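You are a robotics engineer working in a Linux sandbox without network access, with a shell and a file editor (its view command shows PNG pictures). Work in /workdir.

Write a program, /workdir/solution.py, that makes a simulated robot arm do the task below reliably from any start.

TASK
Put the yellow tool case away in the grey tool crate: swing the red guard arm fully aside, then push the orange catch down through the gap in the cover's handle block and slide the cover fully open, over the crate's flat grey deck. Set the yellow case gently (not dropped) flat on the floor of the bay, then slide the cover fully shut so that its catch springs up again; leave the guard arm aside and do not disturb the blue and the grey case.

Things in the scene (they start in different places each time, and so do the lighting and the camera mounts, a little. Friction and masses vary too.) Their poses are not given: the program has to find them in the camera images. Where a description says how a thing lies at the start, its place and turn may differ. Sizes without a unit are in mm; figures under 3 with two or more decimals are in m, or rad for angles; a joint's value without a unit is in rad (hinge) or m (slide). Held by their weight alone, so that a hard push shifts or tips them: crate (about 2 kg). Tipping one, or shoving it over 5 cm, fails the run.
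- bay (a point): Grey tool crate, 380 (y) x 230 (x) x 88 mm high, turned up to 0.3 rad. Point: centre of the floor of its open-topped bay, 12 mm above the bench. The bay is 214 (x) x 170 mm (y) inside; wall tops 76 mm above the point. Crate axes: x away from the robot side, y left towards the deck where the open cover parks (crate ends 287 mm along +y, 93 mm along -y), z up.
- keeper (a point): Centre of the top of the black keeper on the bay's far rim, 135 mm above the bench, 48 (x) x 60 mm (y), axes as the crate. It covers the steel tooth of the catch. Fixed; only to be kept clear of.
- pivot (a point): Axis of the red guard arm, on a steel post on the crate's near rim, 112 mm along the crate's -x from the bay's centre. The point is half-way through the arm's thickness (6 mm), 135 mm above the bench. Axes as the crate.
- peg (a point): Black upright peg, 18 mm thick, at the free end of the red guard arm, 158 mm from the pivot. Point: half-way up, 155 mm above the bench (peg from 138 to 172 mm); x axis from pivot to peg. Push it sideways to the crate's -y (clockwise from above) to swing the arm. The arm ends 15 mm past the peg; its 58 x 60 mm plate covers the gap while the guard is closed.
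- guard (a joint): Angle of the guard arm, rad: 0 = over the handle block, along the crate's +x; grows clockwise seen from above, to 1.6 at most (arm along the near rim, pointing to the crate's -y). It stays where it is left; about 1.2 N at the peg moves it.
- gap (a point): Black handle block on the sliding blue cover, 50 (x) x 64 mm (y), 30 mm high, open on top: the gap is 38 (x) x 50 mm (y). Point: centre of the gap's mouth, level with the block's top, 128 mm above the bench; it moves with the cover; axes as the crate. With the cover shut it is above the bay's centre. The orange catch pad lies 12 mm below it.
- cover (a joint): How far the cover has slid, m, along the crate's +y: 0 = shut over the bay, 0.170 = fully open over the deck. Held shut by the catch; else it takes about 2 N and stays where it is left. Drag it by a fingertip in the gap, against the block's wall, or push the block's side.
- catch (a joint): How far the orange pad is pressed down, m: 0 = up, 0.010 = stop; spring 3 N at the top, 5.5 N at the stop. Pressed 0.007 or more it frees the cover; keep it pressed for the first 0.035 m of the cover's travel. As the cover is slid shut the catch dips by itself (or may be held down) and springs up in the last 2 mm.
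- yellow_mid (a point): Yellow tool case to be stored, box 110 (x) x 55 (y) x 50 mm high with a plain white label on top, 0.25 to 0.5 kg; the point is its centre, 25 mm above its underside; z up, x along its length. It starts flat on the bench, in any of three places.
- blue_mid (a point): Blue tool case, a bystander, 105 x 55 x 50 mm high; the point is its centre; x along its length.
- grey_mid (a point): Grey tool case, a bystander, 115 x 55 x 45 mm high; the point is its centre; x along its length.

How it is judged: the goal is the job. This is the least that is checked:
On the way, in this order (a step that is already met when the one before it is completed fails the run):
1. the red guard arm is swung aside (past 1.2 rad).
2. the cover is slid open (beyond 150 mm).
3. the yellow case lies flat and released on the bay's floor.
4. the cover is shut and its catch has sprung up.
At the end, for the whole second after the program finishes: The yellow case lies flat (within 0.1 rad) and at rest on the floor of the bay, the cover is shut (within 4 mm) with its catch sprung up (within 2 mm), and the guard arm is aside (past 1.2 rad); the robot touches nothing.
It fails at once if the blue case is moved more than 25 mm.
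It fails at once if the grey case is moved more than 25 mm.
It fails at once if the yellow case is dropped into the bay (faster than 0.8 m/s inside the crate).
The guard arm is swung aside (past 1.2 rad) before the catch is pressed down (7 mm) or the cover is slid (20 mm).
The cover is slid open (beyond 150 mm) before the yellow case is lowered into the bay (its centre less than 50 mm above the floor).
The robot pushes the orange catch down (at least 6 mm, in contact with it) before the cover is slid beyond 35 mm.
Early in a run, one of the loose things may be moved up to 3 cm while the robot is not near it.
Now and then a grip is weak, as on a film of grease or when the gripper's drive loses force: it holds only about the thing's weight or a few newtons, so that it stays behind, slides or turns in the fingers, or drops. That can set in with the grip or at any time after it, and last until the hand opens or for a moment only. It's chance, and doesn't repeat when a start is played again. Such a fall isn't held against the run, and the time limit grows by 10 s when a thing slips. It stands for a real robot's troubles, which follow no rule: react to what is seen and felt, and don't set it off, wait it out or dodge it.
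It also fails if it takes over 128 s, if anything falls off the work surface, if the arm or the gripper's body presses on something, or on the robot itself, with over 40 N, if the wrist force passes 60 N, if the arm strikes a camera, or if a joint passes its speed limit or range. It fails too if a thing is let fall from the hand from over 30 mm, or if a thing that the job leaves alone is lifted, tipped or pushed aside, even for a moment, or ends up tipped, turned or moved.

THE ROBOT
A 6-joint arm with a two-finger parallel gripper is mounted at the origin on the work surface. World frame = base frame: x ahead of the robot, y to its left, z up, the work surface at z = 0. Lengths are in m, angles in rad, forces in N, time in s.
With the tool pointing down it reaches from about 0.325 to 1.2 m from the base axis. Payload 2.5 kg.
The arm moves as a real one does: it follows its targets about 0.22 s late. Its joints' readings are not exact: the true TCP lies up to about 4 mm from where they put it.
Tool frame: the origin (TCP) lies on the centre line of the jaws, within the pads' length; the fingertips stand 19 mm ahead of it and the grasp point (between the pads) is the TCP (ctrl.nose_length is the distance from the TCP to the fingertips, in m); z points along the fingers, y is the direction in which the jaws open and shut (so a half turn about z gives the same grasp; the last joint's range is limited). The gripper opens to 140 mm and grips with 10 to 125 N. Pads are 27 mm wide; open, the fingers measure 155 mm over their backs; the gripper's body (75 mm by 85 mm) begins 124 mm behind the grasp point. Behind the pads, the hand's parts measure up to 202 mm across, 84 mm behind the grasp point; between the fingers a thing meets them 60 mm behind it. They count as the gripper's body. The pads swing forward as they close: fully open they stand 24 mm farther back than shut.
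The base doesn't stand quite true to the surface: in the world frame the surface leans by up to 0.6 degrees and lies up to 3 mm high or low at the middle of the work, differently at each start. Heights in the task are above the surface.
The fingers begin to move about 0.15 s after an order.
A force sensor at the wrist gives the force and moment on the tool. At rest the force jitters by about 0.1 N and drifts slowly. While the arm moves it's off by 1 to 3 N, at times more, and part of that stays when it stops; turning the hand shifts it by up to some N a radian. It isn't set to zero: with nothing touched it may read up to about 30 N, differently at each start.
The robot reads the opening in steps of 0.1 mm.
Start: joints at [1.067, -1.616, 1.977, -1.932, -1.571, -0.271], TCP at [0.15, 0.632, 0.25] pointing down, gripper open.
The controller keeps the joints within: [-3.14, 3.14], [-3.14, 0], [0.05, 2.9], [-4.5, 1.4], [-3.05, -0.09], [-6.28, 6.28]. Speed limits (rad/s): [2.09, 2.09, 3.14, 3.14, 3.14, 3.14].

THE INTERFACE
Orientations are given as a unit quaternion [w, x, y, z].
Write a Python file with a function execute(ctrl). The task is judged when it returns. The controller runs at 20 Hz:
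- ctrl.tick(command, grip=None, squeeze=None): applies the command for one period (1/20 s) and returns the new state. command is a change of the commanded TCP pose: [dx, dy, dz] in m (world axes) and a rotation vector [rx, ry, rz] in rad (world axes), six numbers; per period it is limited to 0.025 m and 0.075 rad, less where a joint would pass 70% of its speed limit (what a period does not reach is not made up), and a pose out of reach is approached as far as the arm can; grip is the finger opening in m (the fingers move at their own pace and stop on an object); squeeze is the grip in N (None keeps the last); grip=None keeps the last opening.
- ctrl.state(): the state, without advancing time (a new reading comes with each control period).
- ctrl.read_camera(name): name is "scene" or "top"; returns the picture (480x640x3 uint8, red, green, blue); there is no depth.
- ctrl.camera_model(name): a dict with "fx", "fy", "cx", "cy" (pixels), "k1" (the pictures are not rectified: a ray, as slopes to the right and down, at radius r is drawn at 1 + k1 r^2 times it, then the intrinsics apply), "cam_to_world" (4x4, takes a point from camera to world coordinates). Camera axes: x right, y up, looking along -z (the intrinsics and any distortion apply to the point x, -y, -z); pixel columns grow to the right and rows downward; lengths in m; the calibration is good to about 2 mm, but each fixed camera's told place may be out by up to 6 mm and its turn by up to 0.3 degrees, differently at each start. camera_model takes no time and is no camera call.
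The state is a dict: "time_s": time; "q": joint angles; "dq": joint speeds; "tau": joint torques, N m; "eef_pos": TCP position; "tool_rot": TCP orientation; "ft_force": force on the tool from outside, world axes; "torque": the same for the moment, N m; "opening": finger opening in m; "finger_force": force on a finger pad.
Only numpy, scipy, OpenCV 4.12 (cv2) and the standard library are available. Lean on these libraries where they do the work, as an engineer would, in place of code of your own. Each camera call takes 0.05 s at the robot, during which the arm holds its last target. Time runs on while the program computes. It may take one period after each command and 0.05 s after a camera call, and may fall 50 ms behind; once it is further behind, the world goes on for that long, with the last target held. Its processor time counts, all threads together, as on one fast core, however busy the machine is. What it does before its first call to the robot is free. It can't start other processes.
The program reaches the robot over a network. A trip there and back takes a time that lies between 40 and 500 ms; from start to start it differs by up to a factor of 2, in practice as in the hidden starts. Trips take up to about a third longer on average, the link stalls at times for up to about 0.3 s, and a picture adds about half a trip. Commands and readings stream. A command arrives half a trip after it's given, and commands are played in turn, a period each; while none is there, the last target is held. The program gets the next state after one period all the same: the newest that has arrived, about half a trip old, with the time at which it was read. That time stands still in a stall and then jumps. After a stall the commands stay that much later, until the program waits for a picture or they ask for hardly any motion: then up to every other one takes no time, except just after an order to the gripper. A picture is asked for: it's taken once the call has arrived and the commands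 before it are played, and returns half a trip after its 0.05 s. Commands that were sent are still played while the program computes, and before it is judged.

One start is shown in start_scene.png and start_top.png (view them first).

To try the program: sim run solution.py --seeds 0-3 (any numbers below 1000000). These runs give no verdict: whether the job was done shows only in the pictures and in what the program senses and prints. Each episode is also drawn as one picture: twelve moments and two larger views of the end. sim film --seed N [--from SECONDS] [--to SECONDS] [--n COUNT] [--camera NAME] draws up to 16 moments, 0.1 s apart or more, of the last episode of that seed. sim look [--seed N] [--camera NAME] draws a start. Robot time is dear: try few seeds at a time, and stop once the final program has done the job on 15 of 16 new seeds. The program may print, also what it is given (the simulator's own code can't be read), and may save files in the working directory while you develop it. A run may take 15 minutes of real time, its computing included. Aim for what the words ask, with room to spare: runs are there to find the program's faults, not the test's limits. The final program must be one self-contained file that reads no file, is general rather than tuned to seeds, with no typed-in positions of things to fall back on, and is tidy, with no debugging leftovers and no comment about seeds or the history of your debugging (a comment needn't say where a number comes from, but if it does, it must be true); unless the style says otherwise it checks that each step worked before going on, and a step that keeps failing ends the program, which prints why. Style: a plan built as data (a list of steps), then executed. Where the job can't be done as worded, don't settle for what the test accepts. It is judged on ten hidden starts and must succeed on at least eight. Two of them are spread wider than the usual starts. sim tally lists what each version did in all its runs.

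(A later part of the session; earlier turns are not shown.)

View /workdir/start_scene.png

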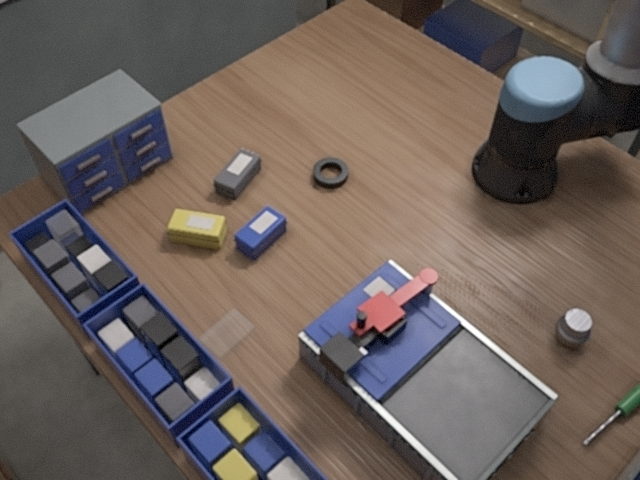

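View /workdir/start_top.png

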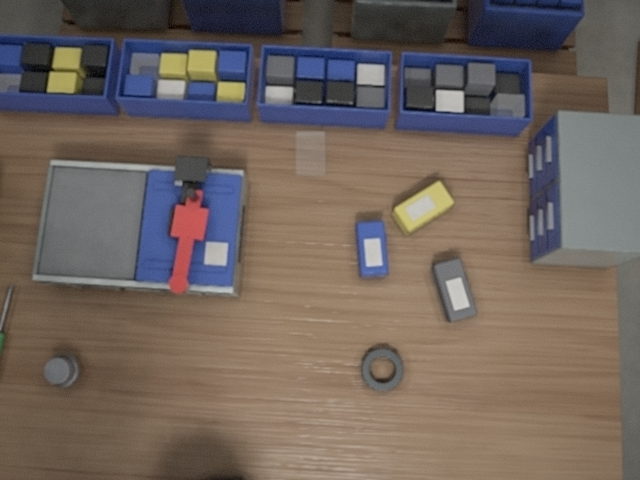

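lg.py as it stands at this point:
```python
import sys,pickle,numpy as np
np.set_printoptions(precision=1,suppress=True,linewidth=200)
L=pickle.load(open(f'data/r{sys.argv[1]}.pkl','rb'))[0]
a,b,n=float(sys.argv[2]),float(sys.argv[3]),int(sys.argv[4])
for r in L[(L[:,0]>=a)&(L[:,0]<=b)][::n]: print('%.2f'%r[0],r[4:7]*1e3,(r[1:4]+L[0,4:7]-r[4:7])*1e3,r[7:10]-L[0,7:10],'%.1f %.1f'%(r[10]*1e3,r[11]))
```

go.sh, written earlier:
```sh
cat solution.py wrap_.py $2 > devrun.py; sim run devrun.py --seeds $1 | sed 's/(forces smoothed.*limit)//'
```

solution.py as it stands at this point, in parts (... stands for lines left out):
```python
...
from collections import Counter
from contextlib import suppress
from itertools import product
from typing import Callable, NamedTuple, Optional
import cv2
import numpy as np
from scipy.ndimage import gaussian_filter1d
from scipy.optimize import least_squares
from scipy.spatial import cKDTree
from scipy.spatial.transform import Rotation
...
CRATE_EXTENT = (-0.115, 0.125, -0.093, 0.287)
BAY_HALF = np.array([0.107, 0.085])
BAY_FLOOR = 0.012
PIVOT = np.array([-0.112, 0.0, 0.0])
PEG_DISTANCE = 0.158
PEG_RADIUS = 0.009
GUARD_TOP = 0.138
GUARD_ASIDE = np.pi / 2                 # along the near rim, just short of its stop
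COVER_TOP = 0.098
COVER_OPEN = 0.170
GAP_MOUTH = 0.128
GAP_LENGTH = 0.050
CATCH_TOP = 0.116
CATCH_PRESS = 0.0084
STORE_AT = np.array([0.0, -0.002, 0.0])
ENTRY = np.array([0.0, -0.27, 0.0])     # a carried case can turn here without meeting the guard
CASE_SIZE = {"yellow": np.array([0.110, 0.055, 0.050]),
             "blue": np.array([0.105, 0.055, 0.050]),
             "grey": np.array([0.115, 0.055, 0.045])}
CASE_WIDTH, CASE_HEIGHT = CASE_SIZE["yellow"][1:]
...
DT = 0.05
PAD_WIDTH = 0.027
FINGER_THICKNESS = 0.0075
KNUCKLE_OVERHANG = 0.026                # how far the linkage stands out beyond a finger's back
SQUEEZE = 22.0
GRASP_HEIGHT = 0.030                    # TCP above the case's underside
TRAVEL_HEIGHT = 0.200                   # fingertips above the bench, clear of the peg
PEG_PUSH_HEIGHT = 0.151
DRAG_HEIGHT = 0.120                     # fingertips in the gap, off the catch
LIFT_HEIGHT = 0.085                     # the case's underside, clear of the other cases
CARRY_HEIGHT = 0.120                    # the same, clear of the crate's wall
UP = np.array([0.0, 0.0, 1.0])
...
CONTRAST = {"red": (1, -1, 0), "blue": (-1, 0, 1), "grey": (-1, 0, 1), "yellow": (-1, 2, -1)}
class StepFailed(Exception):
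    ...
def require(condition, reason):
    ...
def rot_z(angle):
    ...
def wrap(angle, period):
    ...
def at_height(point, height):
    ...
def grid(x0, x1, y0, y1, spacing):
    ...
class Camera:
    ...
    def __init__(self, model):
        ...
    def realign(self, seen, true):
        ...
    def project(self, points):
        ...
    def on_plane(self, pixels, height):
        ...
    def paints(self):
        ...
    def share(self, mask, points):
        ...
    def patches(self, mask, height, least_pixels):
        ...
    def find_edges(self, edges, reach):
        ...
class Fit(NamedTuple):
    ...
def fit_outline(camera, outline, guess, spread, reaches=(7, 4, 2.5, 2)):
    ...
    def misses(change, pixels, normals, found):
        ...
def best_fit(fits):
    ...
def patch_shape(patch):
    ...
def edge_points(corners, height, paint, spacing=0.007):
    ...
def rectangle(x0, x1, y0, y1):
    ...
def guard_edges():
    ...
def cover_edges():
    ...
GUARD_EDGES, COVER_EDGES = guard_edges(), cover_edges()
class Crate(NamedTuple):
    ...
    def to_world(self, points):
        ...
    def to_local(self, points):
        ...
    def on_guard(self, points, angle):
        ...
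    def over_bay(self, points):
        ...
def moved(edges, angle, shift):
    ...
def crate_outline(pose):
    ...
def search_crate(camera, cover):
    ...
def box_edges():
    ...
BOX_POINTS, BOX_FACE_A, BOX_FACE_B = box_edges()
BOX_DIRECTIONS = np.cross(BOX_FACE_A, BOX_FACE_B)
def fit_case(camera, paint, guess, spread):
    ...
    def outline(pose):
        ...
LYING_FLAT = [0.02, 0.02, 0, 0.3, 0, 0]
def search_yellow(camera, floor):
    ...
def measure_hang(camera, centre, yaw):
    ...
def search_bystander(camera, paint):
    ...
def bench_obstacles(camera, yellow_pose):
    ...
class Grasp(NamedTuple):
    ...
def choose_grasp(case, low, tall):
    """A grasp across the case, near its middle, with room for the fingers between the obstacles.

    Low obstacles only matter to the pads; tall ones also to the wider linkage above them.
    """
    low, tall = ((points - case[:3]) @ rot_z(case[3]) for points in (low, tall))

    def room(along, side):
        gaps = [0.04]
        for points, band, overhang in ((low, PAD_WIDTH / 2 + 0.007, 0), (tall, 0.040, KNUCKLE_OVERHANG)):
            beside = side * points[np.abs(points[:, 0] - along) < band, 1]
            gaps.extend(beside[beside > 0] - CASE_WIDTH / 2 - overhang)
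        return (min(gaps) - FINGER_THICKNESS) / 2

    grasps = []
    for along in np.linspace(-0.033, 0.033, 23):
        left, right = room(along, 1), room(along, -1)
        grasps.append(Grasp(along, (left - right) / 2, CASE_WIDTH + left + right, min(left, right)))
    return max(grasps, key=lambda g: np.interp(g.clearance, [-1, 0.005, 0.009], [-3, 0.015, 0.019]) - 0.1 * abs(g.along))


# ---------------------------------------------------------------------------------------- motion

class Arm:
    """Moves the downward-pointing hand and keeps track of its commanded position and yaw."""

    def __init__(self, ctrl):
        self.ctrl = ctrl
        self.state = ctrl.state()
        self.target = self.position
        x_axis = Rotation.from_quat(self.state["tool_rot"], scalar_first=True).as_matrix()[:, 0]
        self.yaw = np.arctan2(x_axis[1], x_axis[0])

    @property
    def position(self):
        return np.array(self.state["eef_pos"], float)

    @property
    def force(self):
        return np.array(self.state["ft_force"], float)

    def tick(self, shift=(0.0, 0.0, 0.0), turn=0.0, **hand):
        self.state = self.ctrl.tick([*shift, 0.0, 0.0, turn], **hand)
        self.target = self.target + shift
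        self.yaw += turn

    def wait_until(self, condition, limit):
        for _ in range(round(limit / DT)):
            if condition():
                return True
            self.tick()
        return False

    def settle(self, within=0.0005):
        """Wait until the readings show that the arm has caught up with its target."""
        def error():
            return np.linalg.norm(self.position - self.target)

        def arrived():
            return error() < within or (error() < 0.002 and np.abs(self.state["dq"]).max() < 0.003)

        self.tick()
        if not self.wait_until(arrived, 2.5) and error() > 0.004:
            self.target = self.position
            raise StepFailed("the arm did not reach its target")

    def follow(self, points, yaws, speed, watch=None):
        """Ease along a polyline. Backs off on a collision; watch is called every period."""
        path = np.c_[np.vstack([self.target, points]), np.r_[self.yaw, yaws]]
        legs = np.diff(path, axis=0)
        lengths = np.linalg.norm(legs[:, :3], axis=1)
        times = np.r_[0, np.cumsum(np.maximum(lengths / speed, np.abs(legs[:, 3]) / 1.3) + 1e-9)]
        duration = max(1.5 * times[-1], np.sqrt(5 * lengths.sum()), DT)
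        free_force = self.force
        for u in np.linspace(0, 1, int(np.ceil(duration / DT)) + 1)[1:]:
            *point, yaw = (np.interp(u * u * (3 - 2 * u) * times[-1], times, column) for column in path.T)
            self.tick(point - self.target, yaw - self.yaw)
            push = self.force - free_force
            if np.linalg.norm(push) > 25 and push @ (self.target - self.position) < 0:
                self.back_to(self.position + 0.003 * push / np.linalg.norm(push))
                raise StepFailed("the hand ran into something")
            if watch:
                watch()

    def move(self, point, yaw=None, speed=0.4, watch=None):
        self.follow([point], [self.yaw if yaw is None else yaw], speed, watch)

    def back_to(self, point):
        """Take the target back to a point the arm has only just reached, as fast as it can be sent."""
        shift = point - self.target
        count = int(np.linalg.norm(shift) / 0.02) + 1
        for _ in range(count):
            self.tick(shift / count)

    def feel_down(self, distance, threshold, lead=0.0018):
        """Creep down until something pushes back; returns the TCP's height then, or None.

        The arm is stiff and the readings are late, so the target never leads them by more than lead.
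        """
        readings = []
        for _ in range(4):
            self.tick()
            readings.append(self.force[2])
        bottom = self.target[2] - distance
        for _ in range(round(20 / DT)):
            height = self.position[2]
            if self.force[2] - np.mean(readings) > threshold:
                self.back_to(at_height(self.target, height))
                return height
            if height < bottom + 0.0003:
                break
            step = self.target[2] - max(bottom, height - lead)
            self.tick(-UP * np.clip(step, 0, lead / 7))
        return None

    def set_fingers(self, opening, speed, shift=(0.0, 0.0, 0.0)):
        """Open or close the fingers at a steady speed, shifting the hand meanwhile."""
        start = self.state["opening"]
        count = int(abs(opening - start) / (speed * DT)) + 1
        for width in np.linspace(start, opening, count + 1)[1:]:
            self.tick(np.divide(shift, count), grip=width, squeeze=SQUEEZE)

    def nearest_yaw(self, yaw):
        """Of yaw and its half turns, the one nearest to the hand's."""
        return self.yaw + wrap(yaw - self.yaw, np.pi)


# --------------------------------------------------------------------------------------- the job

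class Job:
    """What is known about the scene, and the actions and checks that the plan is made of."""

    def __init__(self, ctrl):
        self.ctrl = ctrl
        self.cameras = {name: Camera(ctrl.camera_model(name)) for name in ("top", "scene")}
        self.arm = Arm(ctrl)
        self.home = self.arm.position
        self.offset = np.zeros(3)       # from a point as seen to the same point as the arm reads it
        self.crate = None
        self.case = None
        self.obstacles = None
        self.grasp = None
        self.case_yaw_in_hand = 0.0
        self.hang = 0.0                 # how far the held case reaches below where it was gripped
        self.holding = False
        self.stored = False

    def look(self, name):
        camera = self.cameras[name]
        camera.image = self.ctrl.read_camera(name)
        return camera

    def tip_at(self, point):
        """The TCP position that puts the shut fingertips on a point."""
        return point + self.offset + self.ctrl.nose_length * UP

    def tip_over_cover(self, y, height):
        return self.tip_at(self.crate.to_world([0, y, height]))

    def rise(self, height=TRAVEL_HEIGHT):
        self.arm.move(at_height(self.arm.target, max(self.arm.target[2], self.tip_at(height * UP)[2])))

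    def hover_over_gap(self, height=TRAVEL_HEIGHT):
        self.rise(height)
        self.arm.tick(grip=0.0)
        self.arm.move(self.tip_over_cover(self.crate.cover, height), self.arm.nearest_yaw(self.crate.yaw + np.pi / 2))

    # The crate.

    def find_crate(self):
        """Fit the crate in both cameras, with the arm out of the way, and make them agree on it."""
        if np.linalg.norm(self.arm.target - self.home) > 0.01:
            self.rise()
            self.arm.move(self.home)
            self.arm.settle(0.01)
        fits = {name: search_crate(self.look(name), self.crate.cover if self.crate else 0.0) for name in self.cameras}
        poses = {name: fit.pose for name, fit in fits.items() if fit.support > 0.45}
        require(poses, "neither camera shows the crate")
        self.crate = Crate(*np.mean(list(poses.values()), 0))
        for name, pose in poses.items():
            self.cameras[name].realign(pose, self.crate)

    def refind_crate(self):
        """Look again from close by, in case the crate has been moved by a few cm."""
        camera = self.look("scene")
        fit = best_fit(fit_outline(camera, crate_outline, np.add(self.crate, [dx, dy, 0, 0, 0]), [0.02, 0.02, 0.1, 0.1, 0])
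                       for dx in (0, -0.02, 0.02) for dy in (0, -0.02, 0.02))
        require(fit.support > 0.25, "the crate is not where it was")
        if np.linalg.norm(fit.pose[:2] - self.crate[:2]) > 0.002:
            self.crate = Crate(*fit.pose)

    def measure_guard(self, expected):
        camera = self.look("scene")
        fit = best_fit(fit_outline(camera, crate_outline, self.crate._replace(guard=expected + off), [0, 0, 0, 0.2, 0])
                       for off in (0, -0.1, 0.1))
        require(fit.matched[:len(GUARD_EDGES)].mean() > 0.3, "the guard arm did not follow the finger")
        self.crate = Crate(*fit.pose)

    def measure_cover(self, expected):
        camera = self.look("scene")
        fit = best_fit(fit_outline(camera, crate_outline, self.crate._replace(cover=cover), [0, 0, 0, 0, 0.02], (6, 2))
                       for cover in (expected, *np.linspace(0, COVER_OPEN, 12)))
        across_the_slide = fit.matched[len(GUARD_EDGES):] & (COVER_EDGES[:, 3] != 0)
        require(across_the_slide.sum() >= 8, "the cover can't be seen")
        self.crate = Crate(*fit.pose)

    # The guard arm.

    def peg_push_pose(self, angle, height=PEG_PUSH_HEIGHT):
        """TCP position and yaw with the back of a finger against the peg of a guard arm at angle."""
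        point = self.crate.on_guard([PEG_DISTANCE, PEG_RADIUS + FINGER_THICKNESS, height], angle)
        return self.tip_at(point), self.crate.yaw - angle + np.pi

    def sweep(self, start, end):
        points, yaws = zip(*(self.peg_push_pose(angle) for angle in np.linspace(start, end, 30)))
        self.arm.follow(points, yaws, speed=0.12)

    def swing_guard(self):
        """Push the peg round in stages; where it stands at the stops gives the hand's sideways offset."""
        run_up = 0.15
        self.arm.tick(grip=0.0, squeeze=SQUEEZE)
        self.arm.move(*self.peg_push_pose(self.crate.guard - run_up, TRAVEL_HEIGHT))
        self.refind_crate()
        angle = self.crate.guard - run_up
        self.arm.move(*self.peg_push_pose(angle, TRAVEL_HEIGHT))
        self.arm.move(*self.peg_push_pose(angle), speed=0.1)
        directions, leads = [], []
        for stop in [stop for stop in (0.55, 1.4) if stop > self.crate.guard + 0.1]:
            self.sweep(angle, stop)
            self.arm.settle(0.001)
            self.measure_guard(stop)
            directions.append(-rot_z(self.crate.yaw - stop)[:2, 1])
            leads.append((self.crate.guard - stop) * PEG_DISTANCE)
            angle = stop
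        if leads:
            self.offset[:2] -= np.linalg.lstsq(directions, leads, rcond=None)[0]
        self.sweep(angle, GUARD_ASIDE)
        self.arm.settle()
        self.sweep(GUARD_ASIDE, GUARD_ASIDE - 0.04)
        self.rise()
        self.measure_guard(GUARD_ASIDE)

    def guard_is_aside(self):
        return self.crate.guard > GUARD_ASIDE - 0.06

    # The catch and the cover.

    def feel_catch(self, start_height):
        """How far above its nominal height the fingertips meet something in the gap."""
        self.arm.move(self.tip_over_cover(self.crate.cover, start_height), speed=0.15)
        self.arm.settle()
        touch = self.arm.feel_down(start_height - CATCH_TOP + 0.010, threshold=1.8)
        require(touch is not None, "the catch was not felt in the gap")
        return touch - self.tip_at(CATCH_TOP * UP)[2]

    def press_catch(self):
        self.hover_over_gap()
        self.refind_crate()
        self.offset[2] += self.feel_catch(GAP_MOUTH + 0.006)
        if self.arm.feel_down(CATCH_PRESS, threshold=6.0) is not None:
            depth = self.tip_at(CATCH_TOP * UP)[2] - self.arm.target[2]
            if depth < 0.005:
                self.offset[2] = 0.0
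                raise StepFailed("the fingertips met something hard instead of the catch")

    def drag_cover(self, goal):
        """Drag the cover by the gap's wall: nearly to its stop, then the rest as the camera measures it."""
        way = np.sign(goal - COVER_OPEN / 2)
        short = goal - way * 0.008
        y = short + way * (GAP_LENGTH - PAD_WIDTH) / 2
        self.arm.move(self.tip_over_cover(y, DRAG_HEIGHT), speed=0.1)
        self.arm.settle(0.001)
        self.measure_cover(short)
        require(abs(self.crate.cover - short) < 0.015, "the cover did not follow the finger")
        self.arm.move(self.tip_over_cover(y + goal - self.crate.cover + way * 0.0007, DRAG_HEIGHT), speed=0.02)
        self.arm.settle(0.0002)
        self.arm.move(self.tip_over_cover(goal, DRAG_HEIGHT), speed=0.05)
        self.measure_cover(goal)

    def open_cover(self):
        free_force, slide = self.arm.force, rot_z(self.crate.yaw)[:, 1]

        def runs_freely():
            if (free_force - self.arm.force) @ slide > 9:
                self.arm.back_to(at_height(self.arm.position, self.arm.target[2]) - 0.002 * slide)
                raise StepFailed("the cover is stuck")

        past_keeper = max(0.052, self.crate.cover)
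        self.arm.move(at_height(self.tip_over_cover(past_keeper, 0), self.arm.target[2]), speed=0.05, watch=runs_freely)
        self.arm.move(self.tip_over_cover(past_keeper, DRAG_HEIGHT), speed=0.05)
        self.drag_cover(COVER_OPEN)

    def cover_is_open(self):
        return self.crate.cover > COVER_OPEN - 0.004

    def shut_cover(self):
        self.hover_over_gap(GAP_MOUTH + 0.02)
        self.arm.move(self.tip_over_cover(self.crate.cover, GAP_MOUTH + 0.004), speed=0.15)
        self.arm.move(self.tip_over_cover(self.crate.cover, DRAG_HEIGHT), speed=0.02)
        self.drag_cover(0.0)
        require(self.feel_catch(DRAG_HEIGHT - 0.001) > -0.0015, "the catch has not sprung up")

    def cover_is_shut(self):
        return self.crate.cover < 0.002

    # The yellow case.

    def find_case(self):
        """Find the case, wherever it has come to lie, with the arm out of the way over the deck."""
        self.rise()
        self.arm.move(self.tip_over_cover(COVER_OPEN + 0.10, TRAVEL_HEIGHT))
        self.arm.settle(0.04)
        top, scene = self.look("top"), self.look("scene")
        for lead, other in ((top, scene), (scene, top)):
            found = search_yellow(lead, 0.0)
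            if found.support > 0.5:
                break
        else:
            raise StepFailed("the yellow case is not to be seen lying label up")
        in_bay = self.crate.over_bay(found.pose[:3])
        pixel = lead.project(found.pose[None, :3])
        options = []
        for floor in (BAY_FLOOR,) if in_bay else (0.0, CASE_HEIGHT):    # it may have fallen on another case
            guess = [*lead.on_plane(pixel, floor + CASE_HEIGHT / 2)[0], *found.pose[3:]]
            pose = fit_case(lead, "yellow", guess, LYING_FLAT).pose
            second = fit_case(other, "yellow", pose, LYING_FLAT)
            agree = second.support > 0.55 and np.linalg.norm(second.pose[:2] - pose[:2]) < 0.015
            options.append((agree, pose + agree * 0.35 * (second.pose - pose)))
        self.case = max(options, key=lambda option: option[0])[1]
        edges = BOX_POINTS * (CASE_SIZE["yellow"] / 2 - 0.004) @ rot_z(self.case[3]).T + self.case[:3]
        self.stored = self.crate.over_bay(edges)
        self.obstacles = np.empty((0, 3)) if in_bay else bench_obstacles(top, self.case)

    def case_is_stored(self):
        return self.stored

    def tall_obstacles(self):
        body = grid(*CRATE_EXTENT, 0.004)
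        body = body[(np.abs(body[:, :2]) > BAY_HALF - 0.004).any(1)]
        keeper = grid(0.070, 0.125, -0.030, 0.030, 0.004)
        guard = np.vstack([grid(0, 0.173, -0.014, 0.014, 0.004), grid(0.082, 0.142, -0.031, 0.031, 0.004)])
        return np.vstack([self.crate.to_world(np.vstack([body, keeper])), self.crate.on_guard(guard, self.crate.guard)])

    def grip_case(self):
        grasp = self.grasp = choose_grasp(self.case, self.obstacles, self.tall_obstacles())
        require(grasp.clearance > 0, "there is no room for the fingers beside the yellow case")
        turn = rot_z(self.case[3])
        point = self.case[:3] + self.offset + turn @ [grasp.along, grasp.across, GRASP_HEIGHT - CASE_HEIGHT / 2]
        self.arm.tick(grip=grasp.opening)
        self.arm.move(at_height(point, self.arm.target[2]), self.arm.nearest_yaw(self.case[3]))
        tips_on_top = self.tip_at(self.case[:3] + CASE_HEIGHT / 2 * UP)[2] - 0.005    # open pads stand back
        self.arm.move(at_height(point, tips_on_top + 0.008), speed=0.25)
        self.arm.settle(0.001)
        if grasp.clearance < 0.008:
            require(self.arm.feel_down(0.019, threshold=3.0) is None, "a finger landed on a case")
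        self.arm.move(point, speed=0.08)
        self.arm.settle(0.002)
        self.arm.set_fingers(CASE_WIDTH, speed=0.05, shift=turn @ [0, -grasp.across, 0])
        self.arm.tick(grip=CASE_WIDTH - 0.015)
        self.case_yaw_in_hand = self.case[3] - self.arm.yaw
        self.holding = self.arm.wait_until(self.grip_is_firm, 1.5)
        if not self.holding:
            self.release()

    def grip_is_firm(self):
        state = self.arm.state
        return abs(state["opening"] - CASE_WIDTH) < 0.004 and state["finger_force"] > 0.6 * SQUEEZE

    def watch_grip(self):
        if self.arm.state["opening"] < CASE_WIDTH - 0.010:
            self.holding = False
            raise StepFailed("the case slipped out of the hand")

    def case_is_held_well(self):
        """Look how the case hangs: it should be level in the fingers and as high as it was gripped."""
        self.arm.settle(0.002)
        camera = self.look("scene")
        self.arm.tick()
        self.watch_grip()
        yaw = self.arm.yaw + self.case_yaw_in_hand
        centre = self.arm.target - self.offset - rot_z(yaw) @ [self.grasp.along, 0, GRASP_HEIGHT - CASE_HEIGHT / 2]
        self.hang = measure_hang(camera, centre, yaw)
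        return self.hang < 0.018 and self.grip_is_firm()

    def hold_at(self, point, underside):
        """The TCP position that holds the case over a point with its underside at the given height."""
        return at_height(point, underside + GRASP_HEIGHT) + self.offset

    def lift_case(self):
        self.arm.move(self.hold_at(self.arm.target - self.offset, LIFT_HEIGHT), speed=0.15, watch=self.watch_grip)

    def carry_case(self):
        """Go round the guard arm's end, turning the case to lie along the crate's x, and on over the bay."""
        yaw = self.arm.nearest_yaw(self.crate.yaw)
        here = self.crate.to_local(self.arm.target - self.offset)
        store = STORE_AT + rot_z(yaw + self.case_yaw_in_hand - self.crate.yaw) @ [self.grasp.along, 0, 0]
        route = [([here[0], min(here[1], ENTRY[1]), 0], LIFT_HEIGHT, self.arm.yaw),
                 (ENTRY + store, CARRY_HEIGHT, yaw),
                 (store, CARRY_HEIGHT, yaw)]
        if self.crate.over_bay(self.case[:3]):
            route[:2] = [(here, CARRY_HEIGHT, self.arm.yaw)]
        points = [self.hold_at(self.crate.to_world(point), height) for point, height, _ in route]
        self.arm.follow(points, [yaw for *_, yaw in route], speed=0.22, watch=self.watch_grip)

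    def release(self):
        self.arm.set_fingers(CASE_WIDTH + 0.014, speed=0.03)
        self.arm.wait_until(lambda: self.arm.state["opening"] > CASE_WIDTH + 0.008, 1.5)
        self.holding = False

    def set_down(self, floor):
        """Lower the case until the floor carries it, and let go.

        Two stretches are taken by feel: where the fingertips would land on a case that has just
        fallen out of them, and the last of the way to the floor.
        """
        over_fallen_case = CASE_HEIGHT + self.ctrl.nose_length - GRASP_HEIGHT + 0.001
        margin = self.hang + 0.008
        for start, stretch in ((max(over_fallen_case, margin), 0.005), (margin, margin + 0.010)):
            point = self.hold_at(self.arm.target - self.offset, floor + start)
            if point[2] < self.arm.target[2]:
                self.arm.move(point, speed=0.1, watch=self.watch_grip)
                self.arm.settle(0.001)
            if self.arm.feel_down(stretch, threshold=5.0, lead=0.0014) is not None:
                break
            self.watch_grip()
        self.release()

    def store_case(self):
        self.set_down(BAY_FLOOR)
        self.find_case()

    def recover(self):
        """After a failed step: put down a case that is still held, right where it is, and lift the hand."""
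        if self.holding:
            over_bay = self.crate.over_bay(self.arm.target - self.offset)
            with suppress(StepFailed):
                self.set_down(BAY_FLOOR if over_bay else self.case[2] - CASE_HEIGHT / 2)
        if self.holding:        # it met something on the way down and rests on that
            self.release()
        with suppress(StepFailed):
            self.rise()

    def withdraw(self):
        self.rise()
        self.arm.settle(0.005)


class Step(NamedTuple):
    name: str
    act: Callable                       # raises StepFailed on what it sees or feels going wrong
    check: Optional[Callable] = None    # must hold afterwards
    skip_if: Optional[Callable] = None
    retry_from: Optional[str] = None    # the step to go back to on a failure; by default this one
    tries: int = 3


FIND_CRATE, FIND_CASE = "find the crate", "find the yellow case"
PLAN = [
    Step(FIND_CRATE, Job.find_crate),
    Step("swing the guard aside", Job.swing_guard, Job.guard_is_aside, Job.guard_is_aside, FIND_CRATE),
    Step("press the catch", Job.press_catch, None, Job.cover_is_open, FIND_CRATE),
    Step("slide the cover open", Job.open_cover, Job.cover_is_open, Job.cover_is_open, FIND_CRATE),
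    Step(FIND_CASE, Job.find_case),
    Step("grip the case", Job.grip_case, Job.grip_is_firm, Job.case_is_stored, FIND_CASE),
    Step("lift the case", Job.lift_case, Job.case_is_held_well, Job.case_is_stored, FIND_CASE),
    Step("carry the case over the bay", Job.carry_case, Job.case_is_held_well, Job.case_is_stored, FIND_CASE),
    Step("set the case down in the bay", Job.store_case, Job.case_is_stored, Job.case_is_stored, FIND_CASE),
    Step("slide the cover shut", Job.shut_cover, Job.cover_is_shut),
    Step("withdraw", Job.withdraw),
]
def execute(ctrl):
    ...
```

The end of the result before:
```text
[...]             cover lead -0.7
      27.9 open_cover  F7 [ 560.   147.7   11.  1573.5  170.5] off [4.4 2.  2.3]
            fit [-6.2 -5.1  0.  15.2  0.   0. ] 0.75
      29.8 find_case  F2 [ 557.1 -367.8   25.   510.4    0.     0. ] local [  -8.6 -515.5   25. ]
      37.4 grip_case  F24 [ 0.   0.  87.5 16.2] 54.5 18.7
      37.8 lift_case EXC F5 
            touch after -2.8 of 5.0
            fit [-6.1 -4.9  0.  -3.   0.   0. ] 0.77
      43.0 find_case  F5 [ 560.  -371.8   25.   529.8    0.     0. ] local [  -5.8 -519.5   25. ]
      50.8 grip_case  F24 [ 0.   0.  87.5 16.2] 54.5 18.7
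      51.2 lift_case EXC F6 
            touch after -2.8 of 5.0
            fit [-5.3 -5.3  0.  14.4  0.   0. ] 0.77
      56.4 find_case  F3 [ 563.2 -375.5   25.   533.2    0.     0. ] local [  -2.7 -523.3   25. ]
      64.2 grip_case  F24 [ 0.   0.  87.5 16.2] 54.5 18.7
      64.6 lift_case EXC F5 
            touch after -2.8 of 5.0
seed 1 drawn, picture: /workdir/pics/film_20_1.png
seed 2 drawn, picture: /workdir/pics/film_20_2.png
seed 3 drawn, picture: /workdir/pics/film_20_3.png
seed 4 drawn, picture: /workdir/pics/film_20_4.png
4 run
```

```bash
cd /workdir; python3 lg.py 48769 36.3 39.3 2
```

View /workdir/pics/film_20_1.png

```text
36.34 [ 561.4 -365.8   35.7] [ 0.1 -0.1 -3.4] [-0.3  1.5 -0.6] 87.5 0.0
36.44 [ 561.4 -365.8   33.6] [ 0.1 -0.1 -1.3] [-0.2  1.  -0.2] 87.5 0.0
36.54 [ 561.5 -365.8   32.8] [ 0.  -0.  -0.5] [-0.1  1.1 -0.2] 87.5 0.0
36.64 [ 561.5 -365.8   32.5] [ 0.  -0.  -0.2] [-0.2  1.1 -0. ] 87.5 0.0
36.74 [ 561.5 -365.8   32.4] [ 0.  -0.  -0.1] [-0.   1.  -0.2] 87.5 0.0
36.84 [ 561.5 -365.8   32.3] [ 0. -0. -0.] [-0.1  1.2 -0.3] 84.1 0.0
36.94 [ 561.5 -365.8   32.3] [ 0. -0. -0.] [-0.1  1.1 -0.1] 79.2 0.0
37.04 [ 561.5 -365.8   32.3] [ 0.  0. -0.] [-0.   1.2 -0.3] 74.1 0.0
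37.14 [ 561.5 -365.8   32.3] [ 0. -0. -0.] [ 0.1  1.2 -0.2] 69.1 0.0
37.24 [ 561.5 -365.8   32.3] [ 0. -0.  0.] [-0.1  1.1 -0.4] 64.1 0.0
37.34 [ 561.5 -365.8   32.3] [ 0. -0.  0.] [-1.8  3.2  5. ] 59.2 2.3
37.44 [ 561.5 -365.8   32.3] [-0.  0. -0.] [-3.2  2.8 24.1] 54.5 18.7
37.54 [ 561.6 -365.9   32.5] [-0.1  0.1  2.8] [0.1 1.3 1.5] 54.5 23.7
37.64 [ 561.6 -365.9   32.5] [-0.1  0.1 10.6] [0.  1.2 1.7] 54.5 23.7
37.74 [ 561.6 -365.9   32.5] [-0.1  0.1 21.9] [ 0.8  0.6 -1.4] 54.5 23.5
37.84 [ 561.2 -365.5   33.2] [ 0.8 -0.7 -3.7] [-0.3  1.3 -5.2] 54.5 23.3
37.94 [ 561.1 -365.4   37.1] [ 0.9 -0.8 -7.6] [-0.6  1.4 -5.5] 54.5 23.3
38.04 [ 561.4 -365.6   43.6] [  0.7  -0.5 -14.1] [-0.5  1.2 -2.1] 54.5 23.3
38.14 [ 561.9 -366.1   40.6] [  0.1  -0.  -11.1] [-0.2  0.8 -3.8] 54.5 23.3
38.24 [ 561.6 -365.8   34.2] [ 0.4 -0.4 -4.7] [-0.6  1.3 -5.4] 54.5 23.3
38.34 [ 562.3 -366.5   32.2] [-0.2  0.3  0.2] [-8.4  9.6 36.4] 54.5 26.4
38.44 [ 562.9 -367.1   32. ] [-0.9  1.   0.3] [-8.8  9.5 41.7] 54.5 26.4
38.54 [ 563.2 -367.4   32. ] [-1.1  1.2  0.4] [-10.   10.6  45.8] 54.5 26.5
38.64 [ 563.1 -367.3   32.2] [-1.1  1.1  0.2] [ 3.6 -1.5  8.3] 54.5 23.6
38.74 [ 562.4 -366.6   32. ] [-0.4  0.4  0.3] [-0.4  1.6 -0.3] 56.5 0.0
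38.84 [ 562.1 -366.2   32.1] [-0.   0.1  0.3] [-0.4  1.3 -0.4] 59.5 0.0
38.94 [ 562.  -366.2   32.2] [-0.   0.   0.1] [-0.3  1.  -0.4] 62.3 0.0
39.04 [ 562.  -366.2   32.3] [-0.   0.   1.4] [-0.3  1.3 -0.4] 65.3 0.0
39.14 [ 562.  -366.2   32.3] [ 0.   0.  11.5] [-0.1  1.3 -0.3] 68.1 0.0
39.24 [ 562.  -366.2   32.3] [ 0.   0.  29.5] [-0.1  1.4 -0.5] 69.0 0.0
```

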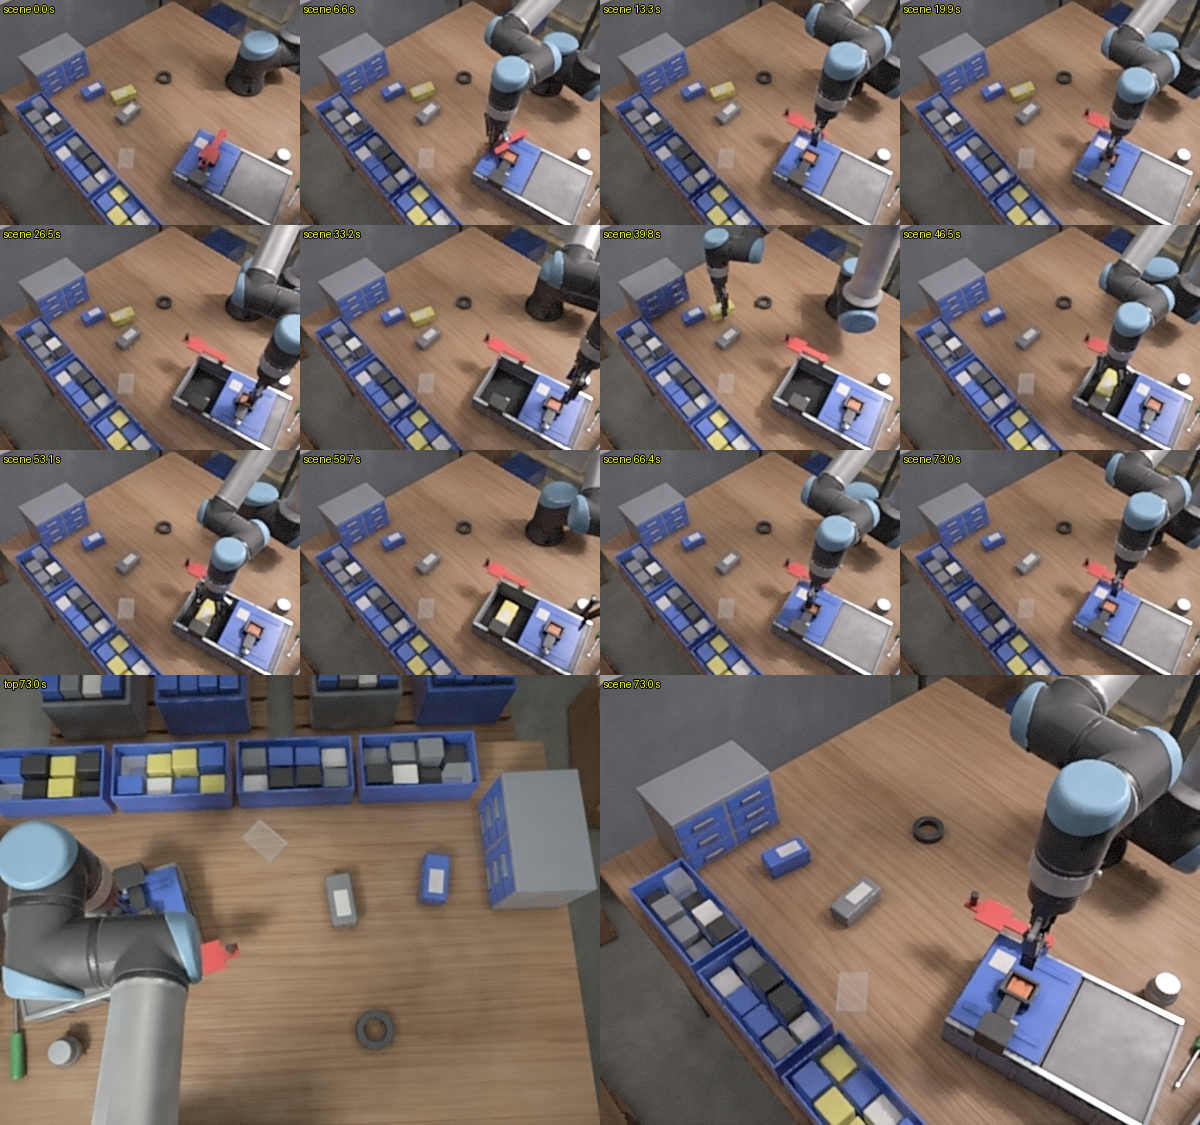

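```bash
cd /workdir; cat > ed.py <<'E'
s=open('solution.py').read()
def rep(a,b):
    global s
    assert s.count(a)==1,a
    s=s.replace(a,b)
def between(a,b,new):
    global s
    i=s.index(a); j=s.index(b,i); s=s[:i]+new+s[j:]
def save(): open('solution.py','w').write(s)
E
python3 - <<'E'
from ed import *
rep('''        self.target = self.position
        x_axis''','''        self.target = self.position
        self.force_bias = self.force
        x_axis''')
rep('''        free_force = self.force
        for u''','''        for u''')
rep('push = self.force - free_force','push = self.force - self.force_bias')
rep('''        self.arm.tick(grip=CASE_WIDTH - 0.015)''','''        self.arm.set_fingers(CASE_WIDTH - 0.015, speed=0.03)''')
rep('''        start = self.state["opening"]
''','''        start = self.grip
''')
rep('''    def tick(self, shift=(0.0, 0.0, 0.0), turn=0.0, **hand):
        self.state = self.ctrl.tick([*shift, 0.0, 0.0, turn], **hand)
''','''    def tick(self, shift=(0.0, 0.0, 0.0), turn=0.0, grip=None):
        self.state = self.ctrl.tick([*shift, 0.0, 0.0, turn], grip=grip, squeeze=None if grip is None else SQUEEZE)
        self.grip = self.grip if grip is None else grip
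''')
rep('grip=width, squeeze=SQUEEZE','grip=width')
rep('grip=0.0, squeeze=SQUEEZE','grip=0.0')
rep('''        self.force_bias = self.force
''','''        self.grip = self.state["opening"]
        self.force_bias = self.force
''')
rep('''    def case_is_held_well(self):
        """Look how the case hangs: it should be level in the fingers and as high as it was gripped."""
''','''    def inspect_held_case(self):
''')
rep('''        return self.hang < 0.018''','''
    def case_is_held_well(self):
        """The case is level in the fingers, as high as it was gripped, and firmly squeezed."""
        self.inspect_held_case()
        return self.hang < 0.018''')
rep('''        over_fallen_case = CASE''','''        self.inspect_held_case()
        over_fallen_case = CASE''')
rep('Job.carry_case, Job.case_is_held_well','Job.carry_case, Job.grip_is_firm')
save()
E
cat > inj_.py <<'E'
_plan={'48769':('carry_case',.25,.075),'65931':('carry_case',.16,.075),'24440':('carry_case',.05,.075),'73999':('store_case',0,.056)}
def _inject(s,cmd,k):
    key='%05d'%(int(np.array(s.c.camera_model('top')['cam_to_world'])[0,3]*1e7)%10**5)
    step,d,w=_plan[key]
    n=getattr(s,'n',0)
    if n==0 and s.step==step and (d==0 or abs(s.job.crate.to_local(s.st['eef_pos'])[1])<d+.06):
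        s.n=1; k=dict(grip=w); print('inject',s.t)
    elif n>0:
        s.n+=1
        if n==(4 if w>.06 else 1): k=dict(grip=.04)
    return cmd,k
E
sh go.sh 4-7 inj_.py
```

```text
seed 4: ran (74.45 s, 2.48 s of it while the program computed)
  peaks : {'wrist_N': 6.11, 'joint_speed': 0.59}
  printed:
    Could not lift the case (try 1 of 3): the case slipped out of the hand.
    Could not lift the case (try 2 of 3): the case slipped out of the hand.
    inject 66.775
    Could not carry the case over the bay (try 1 of 3): the case slipped out of the hand.
    Could not grip the case (try 1 of 3): there is no room for the fingers beside the yellow case.
    Could not grip the case (try 2 of 3): there is no room for the fingers beside the yellow case.
    Could not grip the case (try 3 of 3): there is no room for the fingers beside the yellow case.
    Giving up: the job is not done.
    id 48769
       0.0 find_crate  F0 [560.1 147.7  11.1  73.6   0. ] off [0. 0. 0.]
      10.9 swing_guard  F4 [ 560.1  147.7   11.1 1574.     0. ] off [4.5 2.2 0. ]
            touch after 15.7 of 28.0
      21.6 press_catch  F5 [ 560.1  147.7   11.1 1574.     0. ] off [4.5 2.2 2.3]
            cover lead -0.5
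      27.9 open_cover  F7 [ 560.1  147.7   11.1 1574.   170.5] off [4.5 2.2 2.3]
            fit [-6.3 -5.1  0.   6.6  0.   0. ] 0.75
      29.8 find_case  F2 [ 557.  -367.9   25.   516.2    0.     0. ] local [  -8.7 -515.5   25. ]
      37.7 grip_case  F18 [ 0.   0.  87.5 16.2] 54.5 22.0
      38.5 lift_case EXC F6 
            fit [-5.2 -5.4  0.  17.3  0.   0. ] 0.79
      42.4 find_case  F4 [ 566.4 -384.3   25.   527.6    0.     0. ] local [   0.4 -532.    25. ]
      50.3 grip_case  F17 [ 0.   0.  87.5 16.2] 54.5 22.2
      51.1 lift_case EXC F3 
            fit [-5.9 -5.4  0.   5.6  0.   0. ] 0.71
      55.0 find_case  F3 [ 568.2 -387.    25.   521.7    0.     0. ] local [   2.3 -534.7   25. ]
      63.0 grip_case  F18 [ 0.   0.  87.5 16.2] 54.5 22.1
      63.9 lift_case  F5 
      64.7 case_is_held_well True F5 hang 0.0
      67.5 carry_case EXC F6 
            fit [-1.8 -4.   0.  28.2  0.   0. ] 0.50
      69.6 find_case  F2 [562.3  18.8  25.  183.3   0.    0. ] local [   0.8 -128.9   25. ]
      69.6 grip_case EXC F0 [-33.  -14.5  58.6 -12.7] 40.0 0.0
            fit [-1.7 -4.4  0.  33.8  0.   0. ] 0.46
      70.8 find_case  F1 [562.1  19.   25.  181.3   0.    0. ] local [   0.6 -128.7   25. ]
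      70.8 grip_case EXC F0 [-33.  -14.5  58.5 -12.8] 40.0 0.0
            fit [-2.5 -4.3  0.  23.3  0.   0. ] 0.48
      71.9 find_case  F1 [562.4  18.9  25.  189.    0.    0. ] local [   0.9 -128.8   25. ]
      71.9 grip_case EXC F0 [-33.  -14.5  58.5 -12.7] 40.0 0.0
seed 5: ran (52.08 s, 1.78 s of it while the program computed)
  peaks : {'wrist_N': 6.62, 'joint_speed': 0.58}
  printed:
    inject 44.1
    Could not carry the case over the bay (try 1 of 3): the case slipped out of the hand.
    Could not grip the case (try 1 of 3): there is no room for the fingers beside the yellow case.
    Could not grip the case (try 2 of 3): there is no room for the fingers beside the yellow case.
    Could not grip the case (try 3 of 3): there is no room for the fingers beside the yellow case.
    Giving up: the job is not done.
    id 65931
       0.0 find_crate  F0 [602.1 129.6 144.4  80.2   0. ] off [0. 0. 0.]
      11.3 swing_guard  F4 [ 602.1  129.6  144.4 1573.8    0. ] off [-2.5  1.9  0. ]
            touch after 16.4 of 28.0
      22.7 press_catch  F5 [ 602.1  129.6  144.4 1573.8    0. ] off [-2.5  1.9  1.6]
            cover lead -1.4
      29.2 open_cover  F8 [ 602.1  129.6  144.4 1573.8  170.3] off [-2.5  1.9  1.6]
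            fit [-0.7 -1.4  0.  14.8  0.   0. ] 0.88
      31.2 find_case  F2 [ 425.6 -401.4   25.   136.5    0.     0. ] local [-251.1 -500.1   25. ]
      39.3 grip_case  F7 [ 0.   0.  87.5 16.2] 54.3 21.4
      40.2 lift_case  F6 
      41.1 case_is_held_well True F5 hang 2.0
      44.9 carry_case EXC F6 
            fit [-0.8 -1.5  0.  -1.3  0.   0. ] 0.43
      47.0 find_case  F4 [584.   -0.1  25.  119.1   0.    0. ] local [ -36.6 -125.8   25. ]
      47.0 grip_case EXC F0 [  0.  -15.4  56.6 -14.6] 40.0 0.0
            fit [-1.  -2.4  0.   0.5  0.   0. ] 0.41
      48.2 find_case  F2 [583.8   0.7  25.  104.1   0.    0. ] local [ -36.7 -125.    25. ]
      48.2 grip_case EXC F0 [  0.  -15.7  56.  -15.2] 40.0 0.0
            fit [-0.6 -2.2  0.  -3.4  0.   0. ] 0.41
      49.5 find_case  F2 [583.6   0.4  25.  108.9   0.    0. ] local [ -36.9 -125.3   25. ]
      49.5 grip_case EXC F0 [  0.  -15.7  56.2 -15.1] 40.0 0.0
seed 6: ran (63.65 s, 1.34 s of it while the program computed)
  peaks : {'wrist_N': 5.55, 'joint_speed': 0.58}
  printed:
    inject 45.625
    Could not set the case down in the bay (try 1 of 3): the case slipped out of the hand.
    The yellow case is stored and the cover is shut and latched.
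    id 24440
       0.0 find_crate  F0 [529.3 168.3 -72.4 116.2   0. ] off [0. 0. 0.]
      11.5 swing_guard  F5 [ 529.3  168.3  -72.4 1572.6    0. ] off [-2.3  1.9  0. ]
            touch after 15.1 of 28.0
      23.2 press_catch  F5 [ 529.3  168.3  -72.4 1572.6    0. ] off [-2.3  1.9  2.9]
            cover lead -0.2
      29.7 open_cover  F6 [ 529.3  168.3  -72.4 1572.6  170.6] off [-2.3  1.9  2.9]
            fit [-4.8 -0.1  0.   4.   0.   0. ] 0.88
      31.8 find_case  F3 [ 554.4 -401.9   25.    62.7    0.     0. ] local [  66.3 -566.9   25. ]
      40.2 grip_case  F4 [ 0.   0.  87.5 16.2] 54.5 21.8
      41.1 lift_case  F5 
      42.1 case_is_held_well True F5 hang 0.0
      46.1 carry_case  F6 
      47.2 store_case EXC F4 [ 554.4 -401.9   25.    62.7    0.     0. ] local [  66.3 -566.9   25. ]
            fit [ -4.   -4.6   0.  -30.3   0.    0. ] 0.62
      49.3 find_case  F3 [529.  216.   37.  153.5   0.    0. ] local [-3.7 47.6 37. ]
            cover lead -0.0
            touch after 3.0 of 13.0
      61.0 shut_cover  F4 [ 529.3  168.3  -72.4 1572.6   -1. ] off [-2.3  1.9  2.9]
      62.1 withdraw  F4 
seed 7: ran (69.62 s, 1.51 s of it while the program computed)
  peaks : {'wrist_N': 16.13, 'joint_speed': 0.55}
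  printed:
    inject 44.2083
    The yellow case is stored and the cover is shut and latched.
    id 73999
       0.0 find_crate  F0 [ 558.8   78.9 -161.9   37.8    0. ] off [0. 0. 0.]
      11.8 swing_guard  F3 [ 582.1   87.  -162.1 1571.6    0. ] off [0.3 1.2 0. ]
            touch after 14.5 of 28.0
      22.9 press_catch  F5 [ 582.1   87.  -162.1 1571.6    0. ] off [0.3 1.2 3.5]
            cover lead -0.5
      29.3 open_cover  F7 [ 582.1   87.  -162.1 1571.6  170.4] off [0.3 1.2 3.5]
            fit [-0.1 -0.   0.  -6.1  0.   0. ] 1.00
      31.3 find_case  F2 [ 611.7 -357.8   25.  2593.5    0.     0. ] local [ 101.1 -434.1   25. ]
      39.1 grip_case  F5 [ 0.   0.  87.5 16.2] 54.3 21.6
      40.0 lift_case  F6 
      41.0 case_is_held_well True F5 hang 0.8
      44.2 carry_case  F6 
            touch after 7.4 of 33.8
            fit [-4.8 -2.9  0.  38.   0.   0. ] 0.70
      55.7 store_case  F18 [ 583.1   84.8   37.  2962.4    0.     0. ] local [ 1.4 -2.  37. ]
            cover lead -0.5
            touch after 3.0 of 13.0
      67.0 shut_cover  F6 [ 582.1   87.  -162.1 1571.6   -0.2] off [0.3 1.2 3.5]
      68.1 withdraw  F4 
seed 4 drawn, picture: /workdir/pics/film_24_4.png
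seed 5 drawn, picture: /workdir/pics/film_24_5.png
seed 6 drawn, picture: /workdir/pics/film_24_6.png
seed 7 drawn, picture: /workdir/pics/film_24_7.png
4 run
```

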